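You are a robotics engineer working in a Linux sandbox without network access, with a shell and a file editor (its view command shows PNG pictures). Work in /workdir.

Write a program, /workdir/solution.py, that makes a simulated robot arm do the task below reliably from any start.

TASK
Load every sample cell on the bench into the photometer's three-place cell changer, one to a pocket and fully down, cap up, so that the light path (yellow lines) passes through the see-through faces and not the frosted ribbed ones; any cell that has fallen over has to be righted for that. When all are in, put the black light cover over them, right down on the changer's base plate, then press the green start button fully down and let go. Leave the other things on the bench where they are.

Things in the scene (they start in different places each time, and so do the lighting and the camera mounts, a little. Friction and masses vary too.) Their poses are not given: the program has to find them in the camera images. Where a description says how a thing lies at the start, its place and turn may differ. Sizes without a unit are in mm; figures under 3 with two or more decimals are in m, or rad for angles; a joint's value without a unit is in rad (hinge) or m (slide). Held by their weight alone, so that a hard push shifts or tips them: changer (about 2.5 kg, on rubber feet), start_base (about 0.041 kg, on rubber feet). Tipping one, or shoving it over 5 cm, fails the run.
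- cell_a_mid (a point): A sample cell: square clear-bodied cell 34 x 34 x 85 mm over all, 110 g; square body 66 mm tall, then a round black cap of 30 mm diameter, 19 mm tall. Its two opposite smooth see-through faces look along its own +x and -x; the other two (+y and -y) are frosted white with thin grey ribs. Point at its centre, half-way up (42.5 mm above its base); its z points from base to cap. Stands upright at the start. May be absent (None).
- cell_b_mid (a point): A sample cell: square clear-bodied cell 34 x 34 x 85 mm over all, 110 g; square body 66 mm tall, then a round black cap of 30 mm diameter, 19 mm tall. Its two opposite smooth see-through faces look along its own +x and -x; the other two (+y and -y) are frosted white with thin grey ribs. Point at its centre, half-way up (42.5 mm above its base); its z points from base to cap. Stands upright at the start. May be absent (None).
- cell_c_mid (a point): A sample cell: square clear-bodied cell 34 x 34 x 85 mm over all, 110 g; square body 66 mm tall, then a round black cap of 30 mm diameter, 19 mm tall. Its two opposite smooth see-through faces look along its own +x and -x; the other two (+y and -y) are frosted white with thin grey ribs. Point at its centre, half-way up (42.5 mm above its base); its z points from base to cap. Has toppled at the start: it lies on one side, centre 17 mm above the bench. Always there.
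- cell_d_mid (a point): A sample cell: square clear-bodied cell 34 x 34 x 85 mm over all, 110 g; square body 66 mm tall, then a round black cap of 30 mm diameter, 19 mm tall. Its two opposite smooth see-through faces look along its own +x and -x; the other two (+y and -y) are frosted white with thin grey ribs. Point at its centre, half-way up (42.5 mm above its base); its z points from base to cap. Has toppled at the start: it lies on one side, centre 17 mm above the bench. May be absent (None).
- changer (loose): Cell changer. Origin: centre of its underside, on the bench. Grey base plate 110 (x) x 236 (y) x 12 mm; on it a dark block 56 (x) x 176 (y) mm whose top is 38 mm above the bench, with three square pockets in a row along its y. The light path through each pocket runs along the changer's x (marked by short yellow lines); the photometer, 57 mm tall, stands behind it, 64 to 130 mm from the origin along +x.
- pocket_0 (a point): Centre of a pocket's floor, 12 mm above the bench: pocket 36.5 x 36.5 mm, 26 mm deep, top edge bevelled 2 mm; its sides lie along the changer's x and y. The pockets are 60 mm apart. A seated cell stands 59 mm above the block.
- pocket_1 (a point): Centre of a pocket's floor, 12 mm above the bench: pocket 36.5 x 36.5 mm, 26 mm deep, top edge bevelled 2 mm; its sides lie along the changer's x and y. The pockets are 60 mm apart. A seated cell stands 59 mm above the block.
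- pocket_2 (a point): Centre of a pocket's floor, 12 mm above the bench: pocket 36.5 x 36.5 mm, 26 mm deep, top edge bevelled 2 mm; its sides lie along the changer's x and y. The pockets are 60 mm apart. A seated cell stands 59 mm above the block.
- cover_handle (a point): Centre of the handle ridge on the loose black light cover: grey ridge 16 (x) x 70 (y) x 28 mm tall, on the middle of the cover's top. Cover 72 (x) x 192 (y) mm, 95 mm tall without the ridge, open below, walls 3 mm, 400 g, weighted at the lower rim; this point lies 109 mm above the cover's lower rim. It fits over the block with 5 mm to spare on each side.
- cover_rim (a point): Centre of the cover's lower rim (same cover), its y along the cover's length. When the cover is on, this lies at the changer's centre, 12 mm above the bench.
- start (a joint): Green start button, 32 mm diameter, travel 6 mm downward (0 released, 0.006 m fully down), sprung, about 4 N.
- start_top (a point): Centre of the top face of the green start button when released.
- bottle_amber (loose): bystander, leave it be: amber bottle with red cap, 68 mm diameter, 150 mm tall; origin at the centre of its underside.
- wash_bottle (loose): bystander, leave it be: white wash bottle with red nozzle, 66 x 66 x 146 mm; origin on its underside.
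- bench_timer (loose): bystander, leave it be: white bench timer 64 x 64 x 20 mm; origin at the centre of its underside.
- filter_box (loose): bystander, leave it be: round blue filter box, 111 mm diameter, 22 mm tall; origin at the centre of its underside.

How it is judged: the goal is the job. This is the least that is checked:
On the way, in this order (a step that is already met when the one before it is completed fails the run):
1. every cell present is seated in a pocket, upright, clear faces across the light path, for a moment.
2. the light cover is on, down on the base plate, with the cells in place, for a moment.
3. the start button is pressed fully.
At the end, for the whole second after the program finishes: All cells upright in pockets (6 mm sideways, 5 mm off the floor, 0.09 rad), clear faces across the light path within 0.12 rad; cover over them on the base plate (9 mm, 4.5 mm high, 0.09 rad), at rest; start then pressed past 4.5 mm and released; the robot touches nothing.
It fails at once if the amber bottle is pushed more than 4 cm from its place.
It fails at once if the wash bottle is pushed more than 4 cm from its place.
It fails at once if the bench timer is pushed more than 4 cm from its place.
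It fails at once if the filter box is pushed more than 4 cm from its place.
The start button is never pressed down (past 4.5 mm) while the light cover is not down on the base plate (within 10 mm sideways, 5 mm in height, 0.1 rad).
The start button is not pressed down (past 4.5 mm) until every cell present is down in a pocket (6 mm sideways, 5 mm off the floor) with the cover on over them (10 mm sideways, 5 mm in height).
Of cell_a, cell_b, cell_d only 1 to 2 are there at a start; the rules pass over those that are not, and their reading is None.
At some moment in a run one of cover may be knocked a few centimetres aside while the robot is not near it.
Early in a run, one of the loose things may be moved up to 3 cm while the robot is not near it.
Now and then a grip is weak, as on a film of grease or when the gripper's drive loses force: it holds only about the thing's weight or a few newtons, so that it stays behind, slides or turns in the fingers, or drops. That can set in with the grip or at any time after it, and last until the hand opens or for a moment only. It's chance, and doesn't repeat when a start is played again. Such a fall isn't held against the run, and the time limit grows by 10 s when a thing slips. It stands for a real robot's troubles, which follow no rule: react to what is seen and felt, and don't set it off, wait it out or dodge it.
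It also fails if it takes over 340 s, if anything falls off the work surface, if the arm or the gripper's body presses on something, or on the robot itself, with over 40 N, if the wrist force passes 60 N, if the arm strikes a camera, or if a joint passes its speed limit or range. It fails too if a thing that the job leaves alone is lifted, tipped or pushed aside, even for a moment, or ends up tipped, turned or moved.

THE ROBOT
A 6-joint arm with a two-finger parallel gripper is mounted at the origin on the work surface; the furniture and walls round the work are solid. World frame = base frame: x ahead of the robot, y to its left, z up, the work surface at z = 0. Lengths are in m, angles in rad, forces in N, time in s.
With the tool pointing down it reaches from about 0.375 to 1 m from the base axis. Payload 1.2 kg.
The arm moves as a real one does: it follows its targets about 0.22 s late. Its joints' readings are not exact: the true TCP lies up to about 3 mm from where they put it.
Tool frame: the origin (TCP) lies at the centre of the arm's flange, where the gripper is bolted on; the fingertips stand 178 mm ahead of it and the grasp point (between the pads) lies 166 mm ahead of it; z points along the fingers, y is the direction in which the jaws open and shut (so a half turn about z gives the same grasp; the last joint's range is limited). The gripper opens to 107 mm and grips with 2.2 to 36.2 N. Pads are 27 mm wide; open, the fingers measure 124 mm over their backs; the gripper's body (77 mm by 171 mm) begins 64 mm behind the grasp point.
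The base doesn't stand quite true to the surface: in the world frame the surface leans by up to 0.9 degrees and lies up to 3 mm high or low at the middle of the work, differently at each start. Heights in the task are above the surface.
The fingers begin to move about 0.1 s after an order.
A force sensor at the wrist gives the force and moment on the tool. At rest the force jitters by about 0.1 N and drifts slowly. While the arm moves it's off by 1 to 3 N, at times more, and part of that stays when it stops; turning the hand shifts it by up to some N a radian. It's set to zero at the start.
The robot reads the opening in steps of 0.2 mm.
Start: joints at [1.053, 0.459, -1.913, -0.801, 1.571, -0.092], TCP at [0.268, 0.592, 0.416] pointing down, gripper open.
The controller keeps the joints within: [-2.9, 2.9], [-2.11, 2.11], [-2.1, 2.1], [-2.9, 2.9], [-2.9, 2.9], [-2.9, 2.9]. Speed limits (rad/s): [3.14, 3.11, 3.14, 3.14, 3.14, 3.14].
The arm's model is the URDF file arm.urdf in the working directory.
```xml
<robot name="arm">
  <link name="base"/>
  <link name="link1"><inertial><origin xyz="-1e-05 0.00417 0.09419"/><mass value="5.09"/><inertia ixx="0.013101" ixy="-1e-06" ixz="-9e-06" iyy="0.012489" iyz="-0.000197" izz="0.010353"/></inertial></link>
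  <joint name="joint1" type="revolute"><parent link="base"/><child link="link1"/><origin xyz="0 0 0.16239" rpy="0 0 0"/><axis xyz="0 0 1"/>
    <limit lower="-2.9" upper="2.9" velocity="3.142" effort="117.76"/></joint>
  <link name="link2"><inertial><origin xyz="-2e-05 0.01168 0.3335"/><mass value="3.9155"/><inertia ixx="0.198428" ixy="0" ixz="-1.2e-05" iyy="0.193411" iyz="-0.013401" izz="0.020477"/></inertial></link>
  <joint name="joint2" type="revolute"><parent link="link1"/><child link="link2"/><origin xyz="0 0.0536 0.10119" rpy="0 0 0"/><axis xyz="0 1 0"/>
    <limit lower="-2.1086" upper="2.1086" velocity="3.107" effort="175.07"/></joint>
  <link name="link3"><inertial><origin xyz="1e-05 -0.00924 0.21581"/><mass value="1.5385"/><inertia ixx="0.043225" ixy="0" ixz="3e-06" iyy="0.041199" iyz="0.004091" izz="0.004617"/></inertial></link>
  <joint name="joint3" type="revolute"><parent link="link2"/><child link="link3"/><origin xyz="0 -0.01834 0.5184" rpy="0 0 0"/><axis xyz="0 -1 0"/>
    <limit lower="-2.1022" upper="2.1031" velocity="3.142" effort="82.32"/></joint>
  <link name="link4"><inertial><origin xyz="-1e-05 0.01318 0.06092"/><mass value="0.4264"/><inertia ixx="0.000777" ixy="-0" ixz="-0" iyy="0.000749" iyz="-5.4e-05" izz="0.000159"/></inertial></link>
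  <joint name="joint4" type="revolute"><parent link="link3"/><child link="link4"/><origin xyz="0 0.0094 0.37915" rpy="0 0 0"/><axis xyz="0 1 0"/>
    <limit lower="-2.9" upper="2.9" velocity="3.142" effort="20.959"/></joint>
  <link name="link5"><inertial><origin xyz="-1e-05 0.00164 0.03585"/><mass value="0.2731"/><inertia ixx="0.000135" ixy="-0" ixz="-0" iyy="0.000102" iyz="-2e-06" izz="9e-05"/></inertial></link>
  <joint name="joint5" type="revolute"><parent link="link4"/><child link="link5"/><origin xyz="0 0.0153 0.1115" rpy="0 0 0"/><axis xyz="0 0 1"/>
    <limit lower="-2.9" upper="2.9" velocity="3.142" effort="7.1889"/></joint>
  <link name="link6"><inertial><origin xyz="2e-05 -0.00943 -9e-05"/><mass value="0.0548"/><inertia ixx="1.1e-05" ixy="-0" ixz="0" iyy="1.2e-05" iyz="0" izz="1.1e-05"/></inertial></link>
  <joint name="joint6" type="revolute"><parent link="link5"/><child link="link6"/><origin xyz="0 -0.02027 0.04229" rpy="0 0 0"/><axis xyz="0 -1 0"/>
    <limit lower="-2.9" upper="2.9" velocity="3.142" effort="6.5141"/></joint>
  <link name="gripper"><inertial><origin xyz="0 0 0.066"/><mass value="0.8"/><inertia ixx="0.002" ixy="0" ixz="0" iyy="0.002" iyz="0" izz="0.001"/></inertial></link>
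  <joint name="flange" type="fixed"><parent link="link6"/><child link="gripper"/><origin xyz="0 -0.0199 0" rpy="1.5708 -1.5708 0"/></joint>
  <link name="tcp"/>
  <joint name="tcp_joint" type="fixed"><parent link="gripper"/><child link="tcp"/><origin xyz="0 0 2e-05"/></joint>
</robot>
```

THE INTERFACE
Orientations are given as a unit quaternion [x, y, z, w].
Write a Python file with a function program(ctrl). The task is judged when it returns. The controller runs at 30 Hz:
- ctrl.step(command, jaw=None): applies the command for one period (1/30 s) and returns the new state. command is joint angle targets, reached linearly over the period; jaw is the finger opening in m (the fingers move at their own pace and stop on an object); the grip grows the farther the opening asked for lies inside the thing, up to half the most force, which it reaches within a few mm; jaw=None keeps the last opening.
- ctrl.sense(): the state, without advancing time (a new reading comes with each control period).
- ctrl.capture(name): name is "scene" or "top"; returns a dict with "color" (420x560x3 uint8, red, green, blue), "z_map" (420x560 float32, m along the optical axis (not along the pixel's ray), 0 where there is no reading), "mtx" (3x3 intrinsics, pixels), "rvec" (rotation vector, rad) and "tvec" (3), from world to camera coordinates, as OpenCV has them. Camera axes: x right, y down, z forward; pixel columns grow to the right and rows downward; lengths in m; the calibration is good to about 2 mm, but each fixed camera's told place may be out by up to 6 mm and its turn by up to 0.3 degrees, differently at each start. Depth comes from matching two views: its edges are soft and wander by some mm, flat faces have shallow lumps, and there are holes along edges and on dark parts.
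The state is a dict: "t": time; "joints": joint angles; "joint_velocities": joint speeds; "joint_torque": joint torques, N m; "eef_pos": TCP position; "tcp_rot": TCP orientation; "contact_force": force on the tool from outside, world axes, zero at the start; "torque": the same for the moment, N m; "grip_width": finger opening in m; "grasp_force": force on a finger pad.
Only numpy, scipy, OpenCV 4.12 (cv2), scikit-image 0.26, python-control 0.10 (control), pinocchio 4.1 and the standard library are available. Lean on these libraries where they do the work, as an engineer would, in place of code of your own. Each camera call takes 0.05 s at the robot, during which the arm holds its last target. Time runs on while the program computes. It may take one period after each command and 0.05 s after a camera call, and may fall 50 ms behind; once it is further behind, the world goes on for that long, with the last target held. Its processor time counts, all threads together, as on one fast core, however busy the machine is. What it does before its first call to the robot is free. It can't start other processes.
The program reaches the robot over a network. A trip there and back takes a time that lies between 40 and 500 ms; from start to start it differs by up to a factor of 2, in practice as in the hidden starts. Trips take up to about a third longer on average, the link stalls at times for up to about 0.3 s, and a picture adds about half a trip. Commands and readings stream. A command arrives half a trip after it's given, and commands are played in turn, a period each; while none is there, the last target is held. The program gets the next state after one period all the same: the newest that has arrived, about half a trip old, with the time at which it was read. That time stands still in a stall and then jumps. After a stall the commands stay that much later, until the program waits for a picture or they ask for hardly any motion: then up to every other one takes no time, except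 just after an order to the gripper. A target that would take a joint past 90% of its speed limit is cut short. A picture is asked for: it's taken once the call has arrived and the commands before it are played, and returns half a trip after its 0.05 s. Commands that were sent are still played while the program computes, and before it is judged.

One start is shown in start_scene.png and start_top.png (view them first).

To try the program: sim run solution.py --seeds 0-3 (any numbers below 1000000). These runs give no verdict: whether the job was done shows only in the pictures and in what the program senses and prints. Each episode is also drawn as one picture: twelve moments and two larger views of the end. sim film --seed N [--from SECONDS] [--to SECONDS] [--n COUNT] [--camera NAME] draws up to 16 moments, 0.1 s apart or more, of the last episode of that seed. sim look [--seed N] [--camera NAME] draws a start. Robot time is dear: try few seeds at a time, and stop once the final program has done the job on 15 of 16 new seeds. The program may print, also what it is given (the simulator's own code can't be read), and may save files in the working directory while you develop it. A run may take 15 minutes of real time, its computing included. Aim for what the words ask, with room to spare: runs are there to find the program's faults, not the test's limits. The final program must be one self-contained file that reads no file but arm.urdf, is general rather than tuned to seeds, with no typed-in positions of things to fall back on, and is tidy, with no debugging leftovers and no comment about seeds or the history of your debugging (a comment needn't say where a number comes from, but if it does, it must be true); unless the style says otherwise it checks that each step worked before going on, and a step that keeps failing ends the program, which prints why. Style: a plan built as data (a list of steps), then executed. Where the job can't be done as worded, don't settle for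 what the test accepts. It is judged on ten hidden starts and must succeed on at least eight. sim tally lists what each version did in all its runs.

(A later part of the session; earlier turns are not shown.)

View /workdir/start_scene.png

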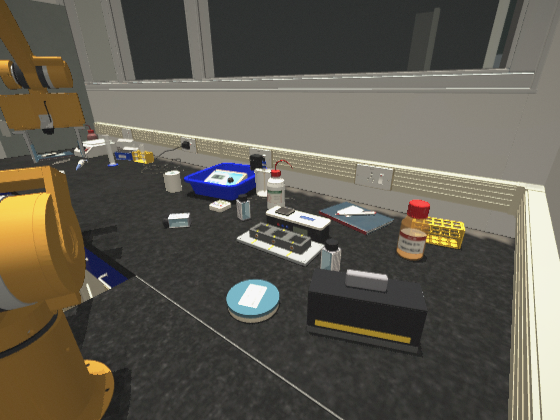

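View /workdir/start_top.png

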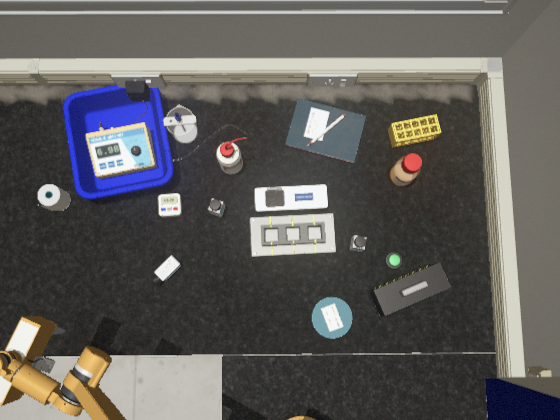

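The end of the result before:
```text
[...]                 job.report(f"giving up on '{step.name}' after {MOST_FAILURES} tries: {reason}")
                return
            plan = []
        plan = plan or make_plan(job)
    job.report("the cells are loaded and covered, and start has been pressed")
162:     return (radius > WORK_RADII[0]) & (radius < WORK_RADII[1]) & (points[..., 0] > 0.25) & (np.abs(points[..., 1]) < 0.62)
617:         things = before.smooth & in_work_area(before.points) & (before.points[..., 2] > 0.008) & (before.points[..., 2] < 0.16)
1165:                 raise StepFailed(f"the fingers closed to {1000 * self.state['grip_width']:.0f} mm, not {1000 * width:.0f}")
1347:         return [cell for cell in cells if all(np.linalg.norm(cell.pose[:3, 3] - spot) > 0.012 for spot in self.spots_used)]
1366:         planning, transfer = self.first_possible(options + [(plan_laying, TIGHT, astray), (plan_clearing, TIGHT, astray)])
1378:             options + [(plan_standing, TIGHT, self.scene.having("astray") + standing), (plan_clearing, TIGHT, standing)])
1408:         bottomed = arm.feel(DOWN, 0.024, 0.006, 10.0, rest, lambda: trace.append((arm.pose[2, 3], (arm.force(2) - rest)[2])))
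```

```bash
cd /workdir && ls . src dev && cat dev/build.py dev/ed.py && sed -n 1,520p solution.py
```

```bash
cd /workdir && sed -n 520,1000p solution.py
```

```bash
cd /workdir && sed -n 1000,1470p solution.py
```

```text
.:
arm.urdf
data
dev
pics
solution.py
src
start_scene.png
start_top.png

dev:
build.py
dry.py
dry2.py
ed.py
exp1.py
exp2.py
geom.py
grab.py
hooks.py
off.py
off2.py
offplan.py
plot.py
reach.py
resnap.py
run.sh
show.sh
v1.py
v2.py
v3.py
v4.py
x_aim.py
x_cal.py
x_drop.py
x_drop2.py
x_force.py

src:
a_head.py
b_vision.py
c_plan.py
d_run.py
import re,glob
s=''.join(open(f).read() for f in sorted(glob.glob('/workdir/src/?_*.py')))
s=s.replace('not DEBUG("cover?", misfit) and ','').replace('INJECT(transfer.place)','transfer.place').replace('touched = self.arm.feel','self.arm.feel').replace('touched = arm.feel','arm.feel')
s=''.join(l for l in s.splitlines(True) if not re.match(r'\s*(DEBUG|LOG|SNAP)\(|\s*self\.top = top',l) and '# DEV' not in l)
assert not re.search('DEBUG|INJECT|SNAP',s)
open('/workdir/solution.py','w').write(s)
class Ed:
    def __init__(s,p):s.p='/workdir/src/'+p+'.py';s.s=open(s.p).read()
    def rep(s,a,b):
        assert s.s.count(a)==1,(s.s.count(a),a);s.s=s.s.replace(a,b)
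    def between(s,a,b,new):
        i=s.s.index(a);j=s.s.index(b,i) if b else len(s.s);s.s=s.s[:i]+new+s.s[j:]
    def save(s):open(s.p,'w').write(s.s)
"""Load the sample cells into the photometer's changer, cover them and press start.

The arm parks aside and surveys the bench with both cameras, builds a list of steps from what it
sees, and executes it. Every step is checked; after a failed one the rest of the list is built anew.
All poses are 4x4 matrices in the bench frame, whose z = 0 is the bench top. Units: m, rad, N, s.
"""
from collections import Counter, defaultdict, deque
from dataclasses import dataclass
from itertools import islice, product
from typing import Callable

import cv2
import numpy as np
import pinocchio as pin
from scipy import ndimage
from scipy.optimize import least_squares
from scipy.spatial.transform import Rotation
from scipy.special import expit

cv2.setNumThreads(1)

# Things. A box is (low corner, high corner) in its owner's frame.
CELL_WIDTH, CELL_BODY, CELL_HEIGHT, CAP_RADIUS = 0.034, 0.066, 0.085, 0.015
CELL_BOX = ((-0.017, -0.017, 0.0), (0.017, 0.017, CELL_BODY))  # origin: centre of the base
CAP_BOX = ((-0.015, -0.015, CELL_BODY), (0.015, 0.015, CELL_HEIGHT))
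PLATE_TOP, BLOCK_TOP = 0.012, 0.038
PLATE_BOX = ((-0.055, -0.118, 0.0), (0.055, 0.118, PLATE_TOP))
BLOCK_BOX = ((-0.028, -0.088, PLATE_TOP), (0.028, 0.088, BLOCK_TOP))
PHOTOMETER_BOX = ((0.064, -0.095, 0.0), (0.130, 0.095, 0.057))
POCKET_YS, POCKET_WIDTH, POCKET_DEPTH = (-0.06, 0.0, 0.06), 0.0365, 0.026
COVER_TOP = 0.095
COVER_BOX = ((-0.036, -0.096, 0.0), (0.036, 0.096, COVER_TOP))  # origin: centre of the rim
HANDLE_BOX = ((-0.008, -0.035, COVER_TOP), (0.008, 0.035, 0.123))
CELL_BOXES, COVER_BOXES = (CELL_BOX, CAP_BOX), (COVER_BOX, HANDLE_BOX)
BUTTON_RADIUS, BUTTON_TRAVEL = 0.016, 0.006
NOZZLE_TOP = 0.175

# The map of the bench covers the arm's working area.
MAP_ORIGIN, MAP_SHAPE, MAP_STEP = np.array([0.1, -0.66]), (250, 360), 0.004
WORK_RADII = (0.30, 0.86)


class StepFailed(Exception):
    """A step did not work; the job may go on from a new survey."""


class Detour(StepFailed):
    """A step had to move something first, and is still to be done."""


# ---------------------------------------------------------------- geometry

def shift(x=0.0, y=0.0, z=0.0):
    pose = np.eye(4)
    pose[:3, 3] = x, y, z
    return pose


def turn(rotvec, about=(0.0, 0.0, 0.0)):
    pose = np.eye(4)
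    pose[:3, :3] = pin.exp3(np.asarray(rotvec, float))
    pose[:3, 3] = np.subtract(about, pose[:3, :3] @ about)
    return pose


def planar(x, y, yaw, z=0.0):
    return shift(x, y, z) @ turn((0, 0, yaw))


def apply(pose, points):
    return np.asarray(points) @ pose[:3, :3].T + pose[:3, 3]


def local(pose, points):
    return (np.asarray(points) - pose[:3, 3]) @ pose[:3, :3]


def yaw_of(pose):
    return np.arctan2(pose[1, 0], pose[0, 0])


def tilt_of(pose):
    return np.arccos(np.clip(pose[2, 2], -1, 1))


def wrap(angle, period=2 * np.pi):
    return (angle + period / 2) % period - period / 2


def levelled(pose, axis=2):
    """The pose turned as little as possible so that the given axis of it is vertical."""
    up = pose[:3, axis] * np.sign(pose[2, axis])
    fix = Rotation.align_vectors([[0, 0, 1.0]], [up])[0].as_rotvec()
    return turn(fix, pose[:3, 3]) @ pose


def box_distance(box, points):
    """Signed distance of points from a box."""
    low, high = np.array(box)
    gap = np.abs(points - (low + high) / 2) - (high - low) / 2
    return np.linalg.norm(np.maximum(gap, 0), axis=-1) + np.minimum(gap.max(-1), 0)


def box_points(box, spacing):
    """Points spread over a box's surface."""
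    axes = [np.linspace(a, b, int(np.ceil((b - a) / spacing)) + 1) for a, b in zip(*box)]
    points = np.array(list(product(*axes)))
    return points[box_distance(box, points) > -1e-6]


def prism_faces(outline, low, high):
    """The faces of an upright prism over a counter-clockwise outline, each counter-clockwise from outside."""
    below, above = (np.c_[outline, np.full(len(outline), z)] for z in (low, high))
    sides = [np.array([below[i - 1], below[i], above[i], above[i - 1]]) for i in range(len(outline))]
    return sides, above, below[::-1]


def box_solid(box):
    """A solid is a list of (colour name, face). The box's sides come in the order -x, -y, +x, +y."""
    (x0, y0, z0), (x1, y1, z1) = box
    sides, top, bottom = prism_faces([(x0, y0), (x1, y0), (x1, y1), (x0, y1)], z0, z1)
    return list(enumerate(sides + [top, bottom]))


def round_solid(radius, low, high):
    angles = np.linspace(0, 2 * np.pi, 12, endpoint=False)
    sides, top, _ = prism_faces(1.02 * radius * np.c_[np.cos(angles), np.sin(angles)], low, high)
    return [("side", face) for face in sides] + [("top", top)]


# ---------------------------------------------------------------- vision

class View:
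    """Several pictures from one camera, merged and placed in the bench frame."""

    def __init__(self, shots, correction):
        self.color = np.mean([s["color"] for s in shots], axis=0, dtype=np.float32)
        depths = np.array([s["z_map"] for s in shots])
        readings = (depths > 0).sum(0)
        self.valid = readings > 0
        self.depth = depths.sum(0) / np.maximum(readings, 1)
        self.mtx = np.asarray(shots[0]["mtx"])
        self.pose = correction @ np.linalg.inv(shift(*np.ravel(shots[0]["tvec"])) @ turn(np.ravel(shots[0]["rvec"])))
        rows, columns = np.indices(self.depth.shape)
        self.rays = np.dstack([columns, rows, np.ones_like(rows)]) @ np.linalg.inv(self.mtx).T
        self.points = apply(self.pose, self.rays * self.depth[..., None])
        step = cv2.morphologyEx(self.depth.astype(np.float32), cv2.MORPH_GRADIENT, np.ones((3, 3)))
        self.smooth = self.valid & (step < 0.025)

    def project(self, points):
        """Pixel coordinates and depths of points."""
        image = local(self.pose, points) @ self.mtx.T
        return image[..., :2] / image[..., 2:], image[..., 2]

    def sample(self, image, points):
        pixels = np.rint(self.project(points)[0]).astype(int)
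        return image[np.clip(pixels[:, 1], 0, image.shape[0] - 1), np.clip(pixels[:, 0], 0, image.shape[1] - 1)]


def in_work_area(points):
    radius = np.hypot(points[..., 0], points[..., 1])
    return (radius > WORK_RADII[0]) & (radius < WORK_RADII[1]) & (points[..., 0] > 0.25) & (np.abs(points[..., 1]) < 0.62)


def bench_levelling(view):
    """The correction that brings the bench top, as this view has it, to z = 0."""
    points = view.points[view.smooth & in_work_area(view.points) & (np.abs(view.points[..., 2]) < 0.025)][::5]
    middle = np.median(points, axis=0)
    points = points - middle
    a, b, c = least_squares(lambda p: points[:, :2] @ p[:2] + p[2] - points[:, 2], np.zeros(3),
                            loss="cauchy", f_scale=0.002).x
    return shift(middle[0], middle[1], -c) @ turn((-b, a, 0)) @ shift(*-middle)


MAP_POINTS = np.dstack([*(np.indices(MAP_SHAPE) * MAP_STEP + MAP_ORIGIN[:, None, None]), np.zeros(MAP_SHAPE)])


def map_index(points):
    index = np.rint((points[..., :2] - MAP_ORIGIN) / MAP_STEP).astype(int)
    return np.clip(index[..., 0], 0, MAP_SHAPE[0] - 1), np.clip(index[..., 1], 0, MAP_SHAPE[1] - 1)


def disc(radius):
    size = 2 * round(radius / MAP_STEP) + 1
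    return cv2.getStructuringElement(cv2.MORPH_ELLIPSE, (size, size))


def footprint(pose, boxes, margin=0.0):
    """Map mask of what lies under boxes at a pose."""
    mask = np.zeros(MAP_SHAPE, np.uint8)
    for box in boxes:
        corners = (apply(pose, list(product(*zip(*box))))[:, :2] - MAP_ORIGIN) / MAP_STEP
        cv2.fillConvexPoly(mask, cv2.convexHull(np.rint(corners[:, ::-1] * 16).astype(np.int32)), 1, shift=4)
    return cv2.dilate(mask, disc(margin)) > 0


def height_map(view):
    """Heights over the bench from the top view, without the parked arm and what hangs overhead; -1 where unseen."""
    x, _, z = np.moveaxis(view.points, -1, 0)
    aloft = view.valid & (x < 0.4) & (z > 0.19)
    points = view.points[view.valid & ~ndimage.binary_dilation(aloft, iterations=5)]
    index = np.ravel_multi_index(map_index(points), MAP_SHAPE)
    count = np.bincount(index, minlength=np.prod(MAP_SHAPE)).reshape(MAP_SHAPE)
    total = np.bincount(index, points[:, 2], count.size).reshape(MAP_SHAPE)
    gap, nearest = ndimage.distance_transform_edt(count == 0, return_indices=True)
    heights = (total / np.maximum(count, 1))[tuple(nearest)]
    heights[gap * MAP_STEP > 0.03] = -1.0
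    heights = cv2.medianBlur(heights.astype(np.float32), 3)

    # The wash bottle's red nozzle is too thin for the depth picture, so it is put in by its colour.
    red = (view.color[..., 0] > 1.7 * view.color[..., 1:].max(-1)) & (view.color[..., 0] > 70)
    labels, _ = ndimage.label(red, np.ones((3, 3)))
    tall = view.smooth & red & (z > 0.13)
    nozzle = np.isin(labels, labels[tall]) & ~ndimage.binary_dilation(tall, iterations=2)
    rays, eye = view.rays[nozzle] @ view.pose[:3, :3].T, view.pose[:3, 3]
    np.maximum.at(heights, map_index(eye + rays * (NOZZLE_TOP - 0.01 - eye[2]) / rays[:, 2:]), NOZZLE_TOP)
    return heights


def fit_outline(view, solids, pose, blurs=(1.6, 0.7), keep=None):
    """Refine x, y and yaw of a pose by drawing its solids, back to front, over the colour picture.

    Every face and the background take the colour that suits them best, so lighting hardly matters.
    keep selects pixels by their 3-D points. Returns the pose and the share of contrast left unexplained.
    """
    pixels, depths = view.project(apply(pose, np.vstack([f for solid in solids for _, f in solid])))
    region = np.zeros(view.depth.shape, np.uint8)
    cv2.fillConvexPoly(region, cv2.convexHull(np.rint(pixels).astype(np.int32)), 1)
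    reach = 2 * int(2 + 1.5 * blurs[0]) + 1
    region = cv2.dilate(region, np.ones((reach, reach))) > 0
    region &= ~(view.valid & (view.depth < depths.min() - 0.03))
    if keep is not None:
        region &= keep(view.points)
    rows, columns = np.nonzero(region)
    if len(rows) < 40:
        return pose, 1.0
    grid = np.c_[columns, rows].astype(np.float32)

    def moved(p):
        return shift(p[0], p[1]) @ turn((0, 0, p[2]), pose[:3, 3]) @ pose

    def misfit(p, blur, colors):
        layers, at = {"background": np.ones(len(grid), np.float32)}, moved(p)
        for number, solid in enumerate(solids):
            drawn = Counter()
            for name, face in solid:
                corners = view.project(apply(at, face))[0].astype(np.float32)
                edges = np.roll(corners, -1, 0) - corners
                inward = edges[:, ::-1] * np.float32([1, -1])
                offsets = (inward * corners).sum(1)
                if offsets.sum() < -0.5:
                    scale = 1.7 / blur / np.linalg.norm(edges, axis=1)
                    drawn[number, name] += expit((grid @ inward.T - offsets) * scale).prod(1)
            hidden = np.clip(sum(drawn.values()), 0, 1)
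            layers = {key: layer * (1 - hidden) for key, layer in layers.items()} | drawn
        cover = np.column_stack(list(layers.values())).astype(float)
        paint = np.linalg.solve(cover.T @ cover + 0.05 * np.eye(len(layers)), cover.T @ colors)
        return (cover @ paint - colors).ravel()

    p, size = np.zeros(3), np.ptp(np.vstack([f for _, f in solids[0]]), axis=0).max()
    unit = np.array([0.001, 0.001, 0.002 / size])
    for blur in blurs:
        colors = cv2.GaussianBlur(view.color, (0, 0), np.sqrt(max(blur ** 2 - 0.4, 0.1)))[rows, columns]
        fit = least_squares(lambda u: misfit((u - 100) * unit, blur, colors), 100 + p / unit, diff_step=1e-3,
                            loss="soft_l1", f_scale=15, max_nfev=10, ftol=1e-3, xtol=2e-4)
        p = (fit.x - 100) * unit
    return moved(p), np.mean(fit.fun ** 2) / np.mean(colors.var(axis=0))


def fit_points(points, distance, pose, centre):
    """Refine all of a pose so that depth points lie on the shape. Returns the pose and the mean misfit."""
    pivot = apply(pose, centre)

    def moved(p):
        return shift(*p[:3]) @ turn(p[3:], pivot) @ pose

    fit = least_squares(lambda p: np.r_[distance(local(moved(p), points)), 0.5 * p[:3], 0.015 * p[3:]], np.zeros(6),
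                        x_scale=[0.003] * 3 + [0.1] * 3, loss="cauchy", f_scale=0.002, max_nfev=20, ftol=1e-3)
    return moved(fit.x), np.minimum(np.abs(fit.fun[:-6]), 0.008).mean()


def blobs(mask):
    """For each patch of a map mask: the patch, its centre, its length and width, and its heading."""
    labels, count = ndimage.label(cv2.morphologyEx(mask.astype(np.uint8), cv2.MORPH_OPEN, np.ones((3, 3))))
    for label in range(1, count + 1):
        patch = labels == label
        centre, size, angle = cv2.minAreaRect(MAP_POINTS[patch][:, :2].astype(np.float32))
        if in_work_area(np.array(centre)):
            heading = np.radians(angle) + (np.pi / 2 if size[1] > size[0] else 0)
            yield patch, np.array(centre), max(size) + MAP_STEP, min(size) + MAP_STEP, heading


def changer_heights(pose, points, margin=0.0, pockets=True):
    """Height of the changer's top over points."""
    x, y, _ = np.moveaxis(local(pose, points), -1, 0)
    heights = np.zeros(x.shape, np.float32)
    for low, high in (PLATE_BOX, BLOCK_BOX, PHOTOMETER_BOX):
        heights[(x > low[0] - margin) & (x < high[0] + margin) & (np.abs(y) < high[1] + margin)] = high[2]
    for pocket_y in POCKET_YS if pockets else ():
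        heights[np.maximum(np.abs(x), np.abs(y - pocket_y)) < POCKET_WIDTH / 2 - margin] = PLATE_TOP
    return heights


def find_changer(top, heights, last):
    """Match the changer's heights to the map, near its last pose if there is one, then fit its base plate."""
    half, hidden_cost = 36, 0.014 ** 2
    window = np.dstack([*(np.indices((2 * half + 1,) * 2) - half) * MAP_STEP, np.zeros((2 * half + 1,) * 2)])
    centres = MAP_POINTS[half:-half, half:-half]
    seen = 1 - cv2.dilate((heights > 0.075).astype(np.float32), disc(0.012))
    low = np.clip(heights, 0, 0.045) * seen
    allowed = in_work_area(centres) if last is None else np.linalg.norm(centres - last[:3, 3], axis=-1) < 0.06
    matches = []
    for yaw in np.arange(-np.pi, np.pi, 0.1) if last is None else yaw_of(last) + np.arange(-3, 4) * 0.07:
        near = (changer_heights(planar(0, 0, yaw), window, 0.012) > 0).astype(np.float32)
        model = np.minimum(cv2.GaussianBlur(changer_heights(planar(0, 0, yaw), window), (0, 0), 1.2), 0.045) * near
        terms = (low ** 2 + (1 - seen) * hidden_cost, near), (low, -2 * model), (seen, model ** 2)
        squares = sum(cv2.matchTemplate(image, kernel, cv2.TM_CCORR) for image, kernel in terms) / near.sum()
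        best, _, (column, row), _ = cv2.minMaxLoc(squares, allowed.astype(np.uint8))
        matches.append((best, *centres[row, column, :2], yaw))
    misfit, x, y, yaw = min(matches)
    if last is None and misfit > 0.8 * hidden_cost:
        raise StepFailed("the changer is not in sight")
    pose = planar(x, y, yaw)

    def on_rim(points):  # the base plate's outline stays in sight whatever stands on the block
        at = local(pose, points)
        return (at[..., 2] < 0.025) & (box_distance(BLOCK_BOX, at) > 0.012)

    for blurs in ((2.0,), (1.2, 0.7)):
        pose = fit_outline(top, [box_solid(PLATE_BOX)], pose, blurs, on_rim)[0]
    return pose


def cover_distance(points):
    return np.minimum(box_distance(COVER_BOX, points), box_distance(HANDLE_BOX, points))


def points_over(views, mask, floor, most=500):
    """Depth points of the views that lie over a map mask and above a map of heights."""
    rows, columns = np.nonzero(mask)
    low, high = MAP_POINTS[rows.min(), columns.min()], MAP_POINTS[rows.max(), columns.max()]
    found = []
    for view in views:
        x, y, z = np.moveaxis(view.points, -1, 0)
        points = view.points[view.smooth & (x > low[0]) & (x < high[0]) & (y > low[1]) & (y < high[1]) & (z < 0.25)]
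        index = map_index(points)
        points = points[mask[index] & (points[:, 2] > floor[index] + 0.008)]
        found.append(points[::1 + len(points) // most])
    return np.vstack(found)


def cover_fits(views, heights, changer):
    """Poses and misfits of the cover on each high, broad patch of the map, the likeliest first."""
    top = views[0]
    dark = top.sample(top.color.max(-1), (MAP_POINTS + heights[..., None] * [0, 0, 1]).reshape(-1, 3)) < 130
    dark = cv2.morphologyEx(dark.reshape(MAP_SHAPE).astype(np.uint8), cv2.MORPH_CLOSE, disc(0.016)) > 0
    support = changer_heights(changer, MAP_POINTS, 0.008, pockets=False)
    for (low, high), allowed in product(((0.075, 0.142), (0.06, 0.25), (0.11, 0.25), (0.15, 0.25)), (True, dark)):
        band = ((heights > low) & (heights < high) & allowed).astype(np.uint8)
        for patch, centre, length, width, heading in blobs(cv2.morphologyEx(band, cv2.MORPH_OPEN, disc(0.02))):
            if 0.15 < length < 0.24 and 0.055 < width < 0.12:
                start = planar(*centre, heading - np.pi / 2, np.median(heights[patch]) - COVER_TOP)
                points = points_over(views, cv2.dilate(patch.astype(np.uint8), disc(0.012)) > 0, support)
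                pose, _ = fit_points(points, cover_distance, start, (0, 0, COVER_TOP))
                yield fit_points(points, cover_distance, pose, (0, 0, COVER_TOP))


def find_cover(views, heights, changer):
    """The cover's pose, or None."""
    top = views[0]
    pose = next((pose for pose, misfit in cover_fits(views, heights, changer) if misfit < 0.0032), None)
    if pose is None:
        return None
    rest = min((0.0, PLATE_TOP), key=lambda z: abs(z - pose[2, 3]))
    if tilt_of(pose) < 0.05 and abs(pose[2, 3] - rest) < 0.005:
        pose = planar(*apply(pose, (0, 0, COVER_TOP))[:2], yaw_of(pose), rest)
    lid = [box_solid(COVER_BOX), box_solid(HANDLE_BOX)]
    return fit_outline(top, lid, pose, keep=lambda p: box_distance(HANDLE_BOX, local(pose, p)) < 0.022)[0]


def find_button(top):
    """Centre of the green button's top, or None."""
    red, green, blue = np.moveaxis(top.color, -1, 0)
    mask = (green > 1.35 * red) & (green > 1.2 * blue) & (green > 60) & top.valid & in_work_area(top.points)
    labels, count = ndimage.label(mask & (top.points[..., 2] < 0.06))
    if count == 0:
        return None
    patch = labels == 1 + np.argmax(np.bincount(labels.ravel())[1:])
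    if patch.sum() < 40:
        return None
    height = np.median(top.points[ndimage.binary_erosion(patch, iterations=2)][:, 2])
    start = shift(*top.points[patch][:, :2].mean(0), height)
    return fit_outline(top, [round_solid(BUTTON_RADIUS, -BUTTON_TRAVEL, 0)], start)[0][:3, 3]


@dataclass
class Cell:
    pose: np.ndarray    # its x looks through the see-through faces
    state: str          # "seated" rightly in a pocket, "standing" ready to be loaded, or else "astray"
    pocket: int | None  # the pocket that it fills or blocks


CELL_SOLIDS = [box_solid(CELL_BOX), round_solid(CAP_RADIUS, CELL_BODY, CELL_HEIGHT)]
CELL_MIDDLE = np.array([0, 0, CELL_HEIGHT / 2])
SURE_EVIDENCE = 25  # pixels' worth of face colour that settle which way a cell is turned


def cell_distance(points):
    cap = np.maximum(np.hypot(points[:, 0], points[:, 1]) - CAP_RADIUS, np.abs(points[:, 2] - 0.07) - 0.015)
    return np.minimum(box_distance(CELL_BOX, points), cap)


def surface_color(view, pose, face):
    """Mean colour of the middle of a face and the number of pixels it rests on."""
    spread = np.array([(a, b) for a in np.linspace(0.25, 0.75, 4) for b in np.linspace(0.15, 0.85, 8)])
    corners = apply(pose, face)
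    across, along = corners[1] - corners[0], corners[3] - corners[0]
    points = corners[0] + spread @ [across, along]
    normal, sight = np.cross(across, along), view.pose[:3, 3] - points.mean(0)
    area = normal @ sight / np.linalg.norm(sight) ** 3 * view.mtx[0, 0] ** 2
    seen = view.sample(view.depth, points) > view.project(points)[1] - 0.015
    if area <= 0 or not seen.any():
        return np.ones(3), 0.0
    return view.sample(view.color, points)[seen].mean(0), area * seen.mean()


def window_evidence(views, white, pose):
    """Positive if the cell's x faces are the see-through ones, which look blue; negative if its y faces are."""
    evidence = 0.0
    for view in views:
        for number, face in CELL_SOLIDS[0][:4]:
            color, area = surface_color(view, pose, face)
            red, green, blue = color / white
            blueness = np.clip(((green + blue) / 2 / red - 1.03) / 0.05, -1, 1)
            evidence += max(area - 25, 0) * blueness * (-1) ** number
    return evidence


def brightness(view, pose, along):
    """How bright a cell looks at a height on its axis."""
    square = [(x, y, along) for x, y in product((-0.005, 0.0, 0.005), repeat=2)]
    return np.median(view.sample(view.color, apply(pose, square)).max(-1))


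def cap_is_up(top, pose, white):
    return brightness(top, pose, CELL_HEIGHT) < max(150, 0.9 * white.max())


def come_to_rest(pose, axis):
    """A cell's pose with one axis made vertical, put down on the bench or changer if it is about that high."""
    middle = apply(pose, CELL_MIDDLE)
    base = middle[2] - (CELL_HEIGHT if axis == 2 else CELL_WIDTH) / 2
    rest = min((0.0, PLATE_TOP, BLOCK_TOP), key=lambda z: abs(z - base))
    middle[2] += rest - base if abs(rest - base) < 0.007 else 0
    pose = levelled(pose, axis)
    return shift(*middle - apply(pose, CELL_MIDDLE)) @ pose


def fit_cell(top, heights, points, white, starts):
    """The pose of the cell that the depth points belong to, or None if they are something else.

    Depth gives the rough pose; if the cell stands or lies flat, its outline gives the exact one.
    """
    fits = [fit_points(points, cell_distance, start, CELL_MIDDLE) for start in starts]
    pose, misfit = min(fits, key=lambda fit: fit[1], default=(None, 1.0))
    if misfit > 0.0035:
        return None
    end_over_end = turn((np.pi, 0, 0), CELL_MIDDLE)
    pose = pose if pose[2, 2] > 0 else pose @ end_over_end

    on_bench = abs(pose[2, 3]) < 0.008  # only the changer can hold a cell at a small lean
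    if tilt_of(pose) < (0.38 if on_bench else 0.2):
        pose = come_to_rest(pose, 2)
        if not cap_is_up(top, pose, white):
            return pose @ end_over_end
        fits = [fit_outline(top, CELL_SOLIDS, pose @ turn((0, 0, yaw)), (1.2, 0.7)) for yaw in (0, 0.52, -0.52)]
        return min(fits, key=lambda fit: fit[1])[0]

    if pose[2, 2] < 0.2:
        pose = come_to_rest(pose, int(np.argmax(np.abs(pose[2, :2])))) @ shift(z=(CELL_HEIGHT - CELL_BODY) / 2)
        pose = fit_outline(top, CELL_SOLIDS[:1], pose, (2.5, 1.2, 0.7))[0]
        cap = np.array(list(product((-0.008, 0, 0.008), (-0.008, 0, 0.008), (0.070, 0.074, 0.078))))

        def missing_cap(candidate):
            lacking = candidate[2, 3] + CAP_RADIUS - heights[map_index(apply(candidate, cap))]
            return np.abs(lacking).mean() + 1e-4 * brightness(top, candidate, 0.077)

        pose = min(pose, pose @ turn((np.pi, 0, 0), (0, 0, CELL_BODY / 2)), key=missing_cap)
    else:
        pose = min(pose, pose @ end_over_end, key=lambda end: brightness(top, end, 0.075) - brightness(top, end, 0.02))
    return pose if pose[2, 2] > 0.7 or brightness(top, pose, 0.077) < 0.65 * brightness(top, pose, 0.03) else None


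def find_cells(top, side, heights, changer, cover):
    """Cells are patches of the right size and shape that stand clear of their surroundings and have a black end."""
    support = changer_heights(changer, MAP_POINTS, 0.006, pockets=False)
    free = np.ones(MAP_SHAPE, bool) if cover is None else ~footprint(cover, [COVER_BOX], 0.008)
    plate = apply(changer, list(product((-0.046, -0.04), (-0.1, -0.08, -0.03, 0.03, 0.08, 0.1), [PLATE_TOP])))
    white = np.median(top.sample(top.color, plate), axis=0)
    pockets = [changer @ shift(0, y, PLATE_TOP) for y in POCKET_YS]
    cells = []

    # A cap at just the right height all over a pocket's middle belongs to a cell that is fully down.
    for number, pocket in enumerate(pockets):
        middle = np.linalg.norm(MAP_POINTS[..., :2] - pocket[:2, 3], axis=-1) < 0.009
        cap = heights[middle] - PLATE_TOP - CELL_HEIGHT
        if free[middle].all() and -0.014 < np.median(cap) < 0.006 and np.percentile(cap, 15) > -0.025:
            evidence = window_evidence((top, side), white, pocket)
            good = evidence > -SURE_EVIDENCE and cap_is_up(top, pocket, white)
            cells.append(Cell(pocket, "seated" if good else "astray", number))
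            free &= ~footprint(pocket, [CELL_BOX], 0.012)

    for level in (0.025, 0.029, 0.044, 0.07):
        for patch, centre, length, width, heading in blobs((heights > np.maximum(level, support + 0.016)) & free):
            peak = np.percentile(heights[patch], 90)
            near, around = (cv2.dilate(patch.astype(np.uint8), disc(r)) > 0 for r in (0.008, 0.016))
            proud = peak - np.percentile(heights[around & ~near], 40)
            if not (0.02 < width < 0.065 and length < 0.11 and peak < 0.135 and proud > 0.02):
                continue
            starts = []
```

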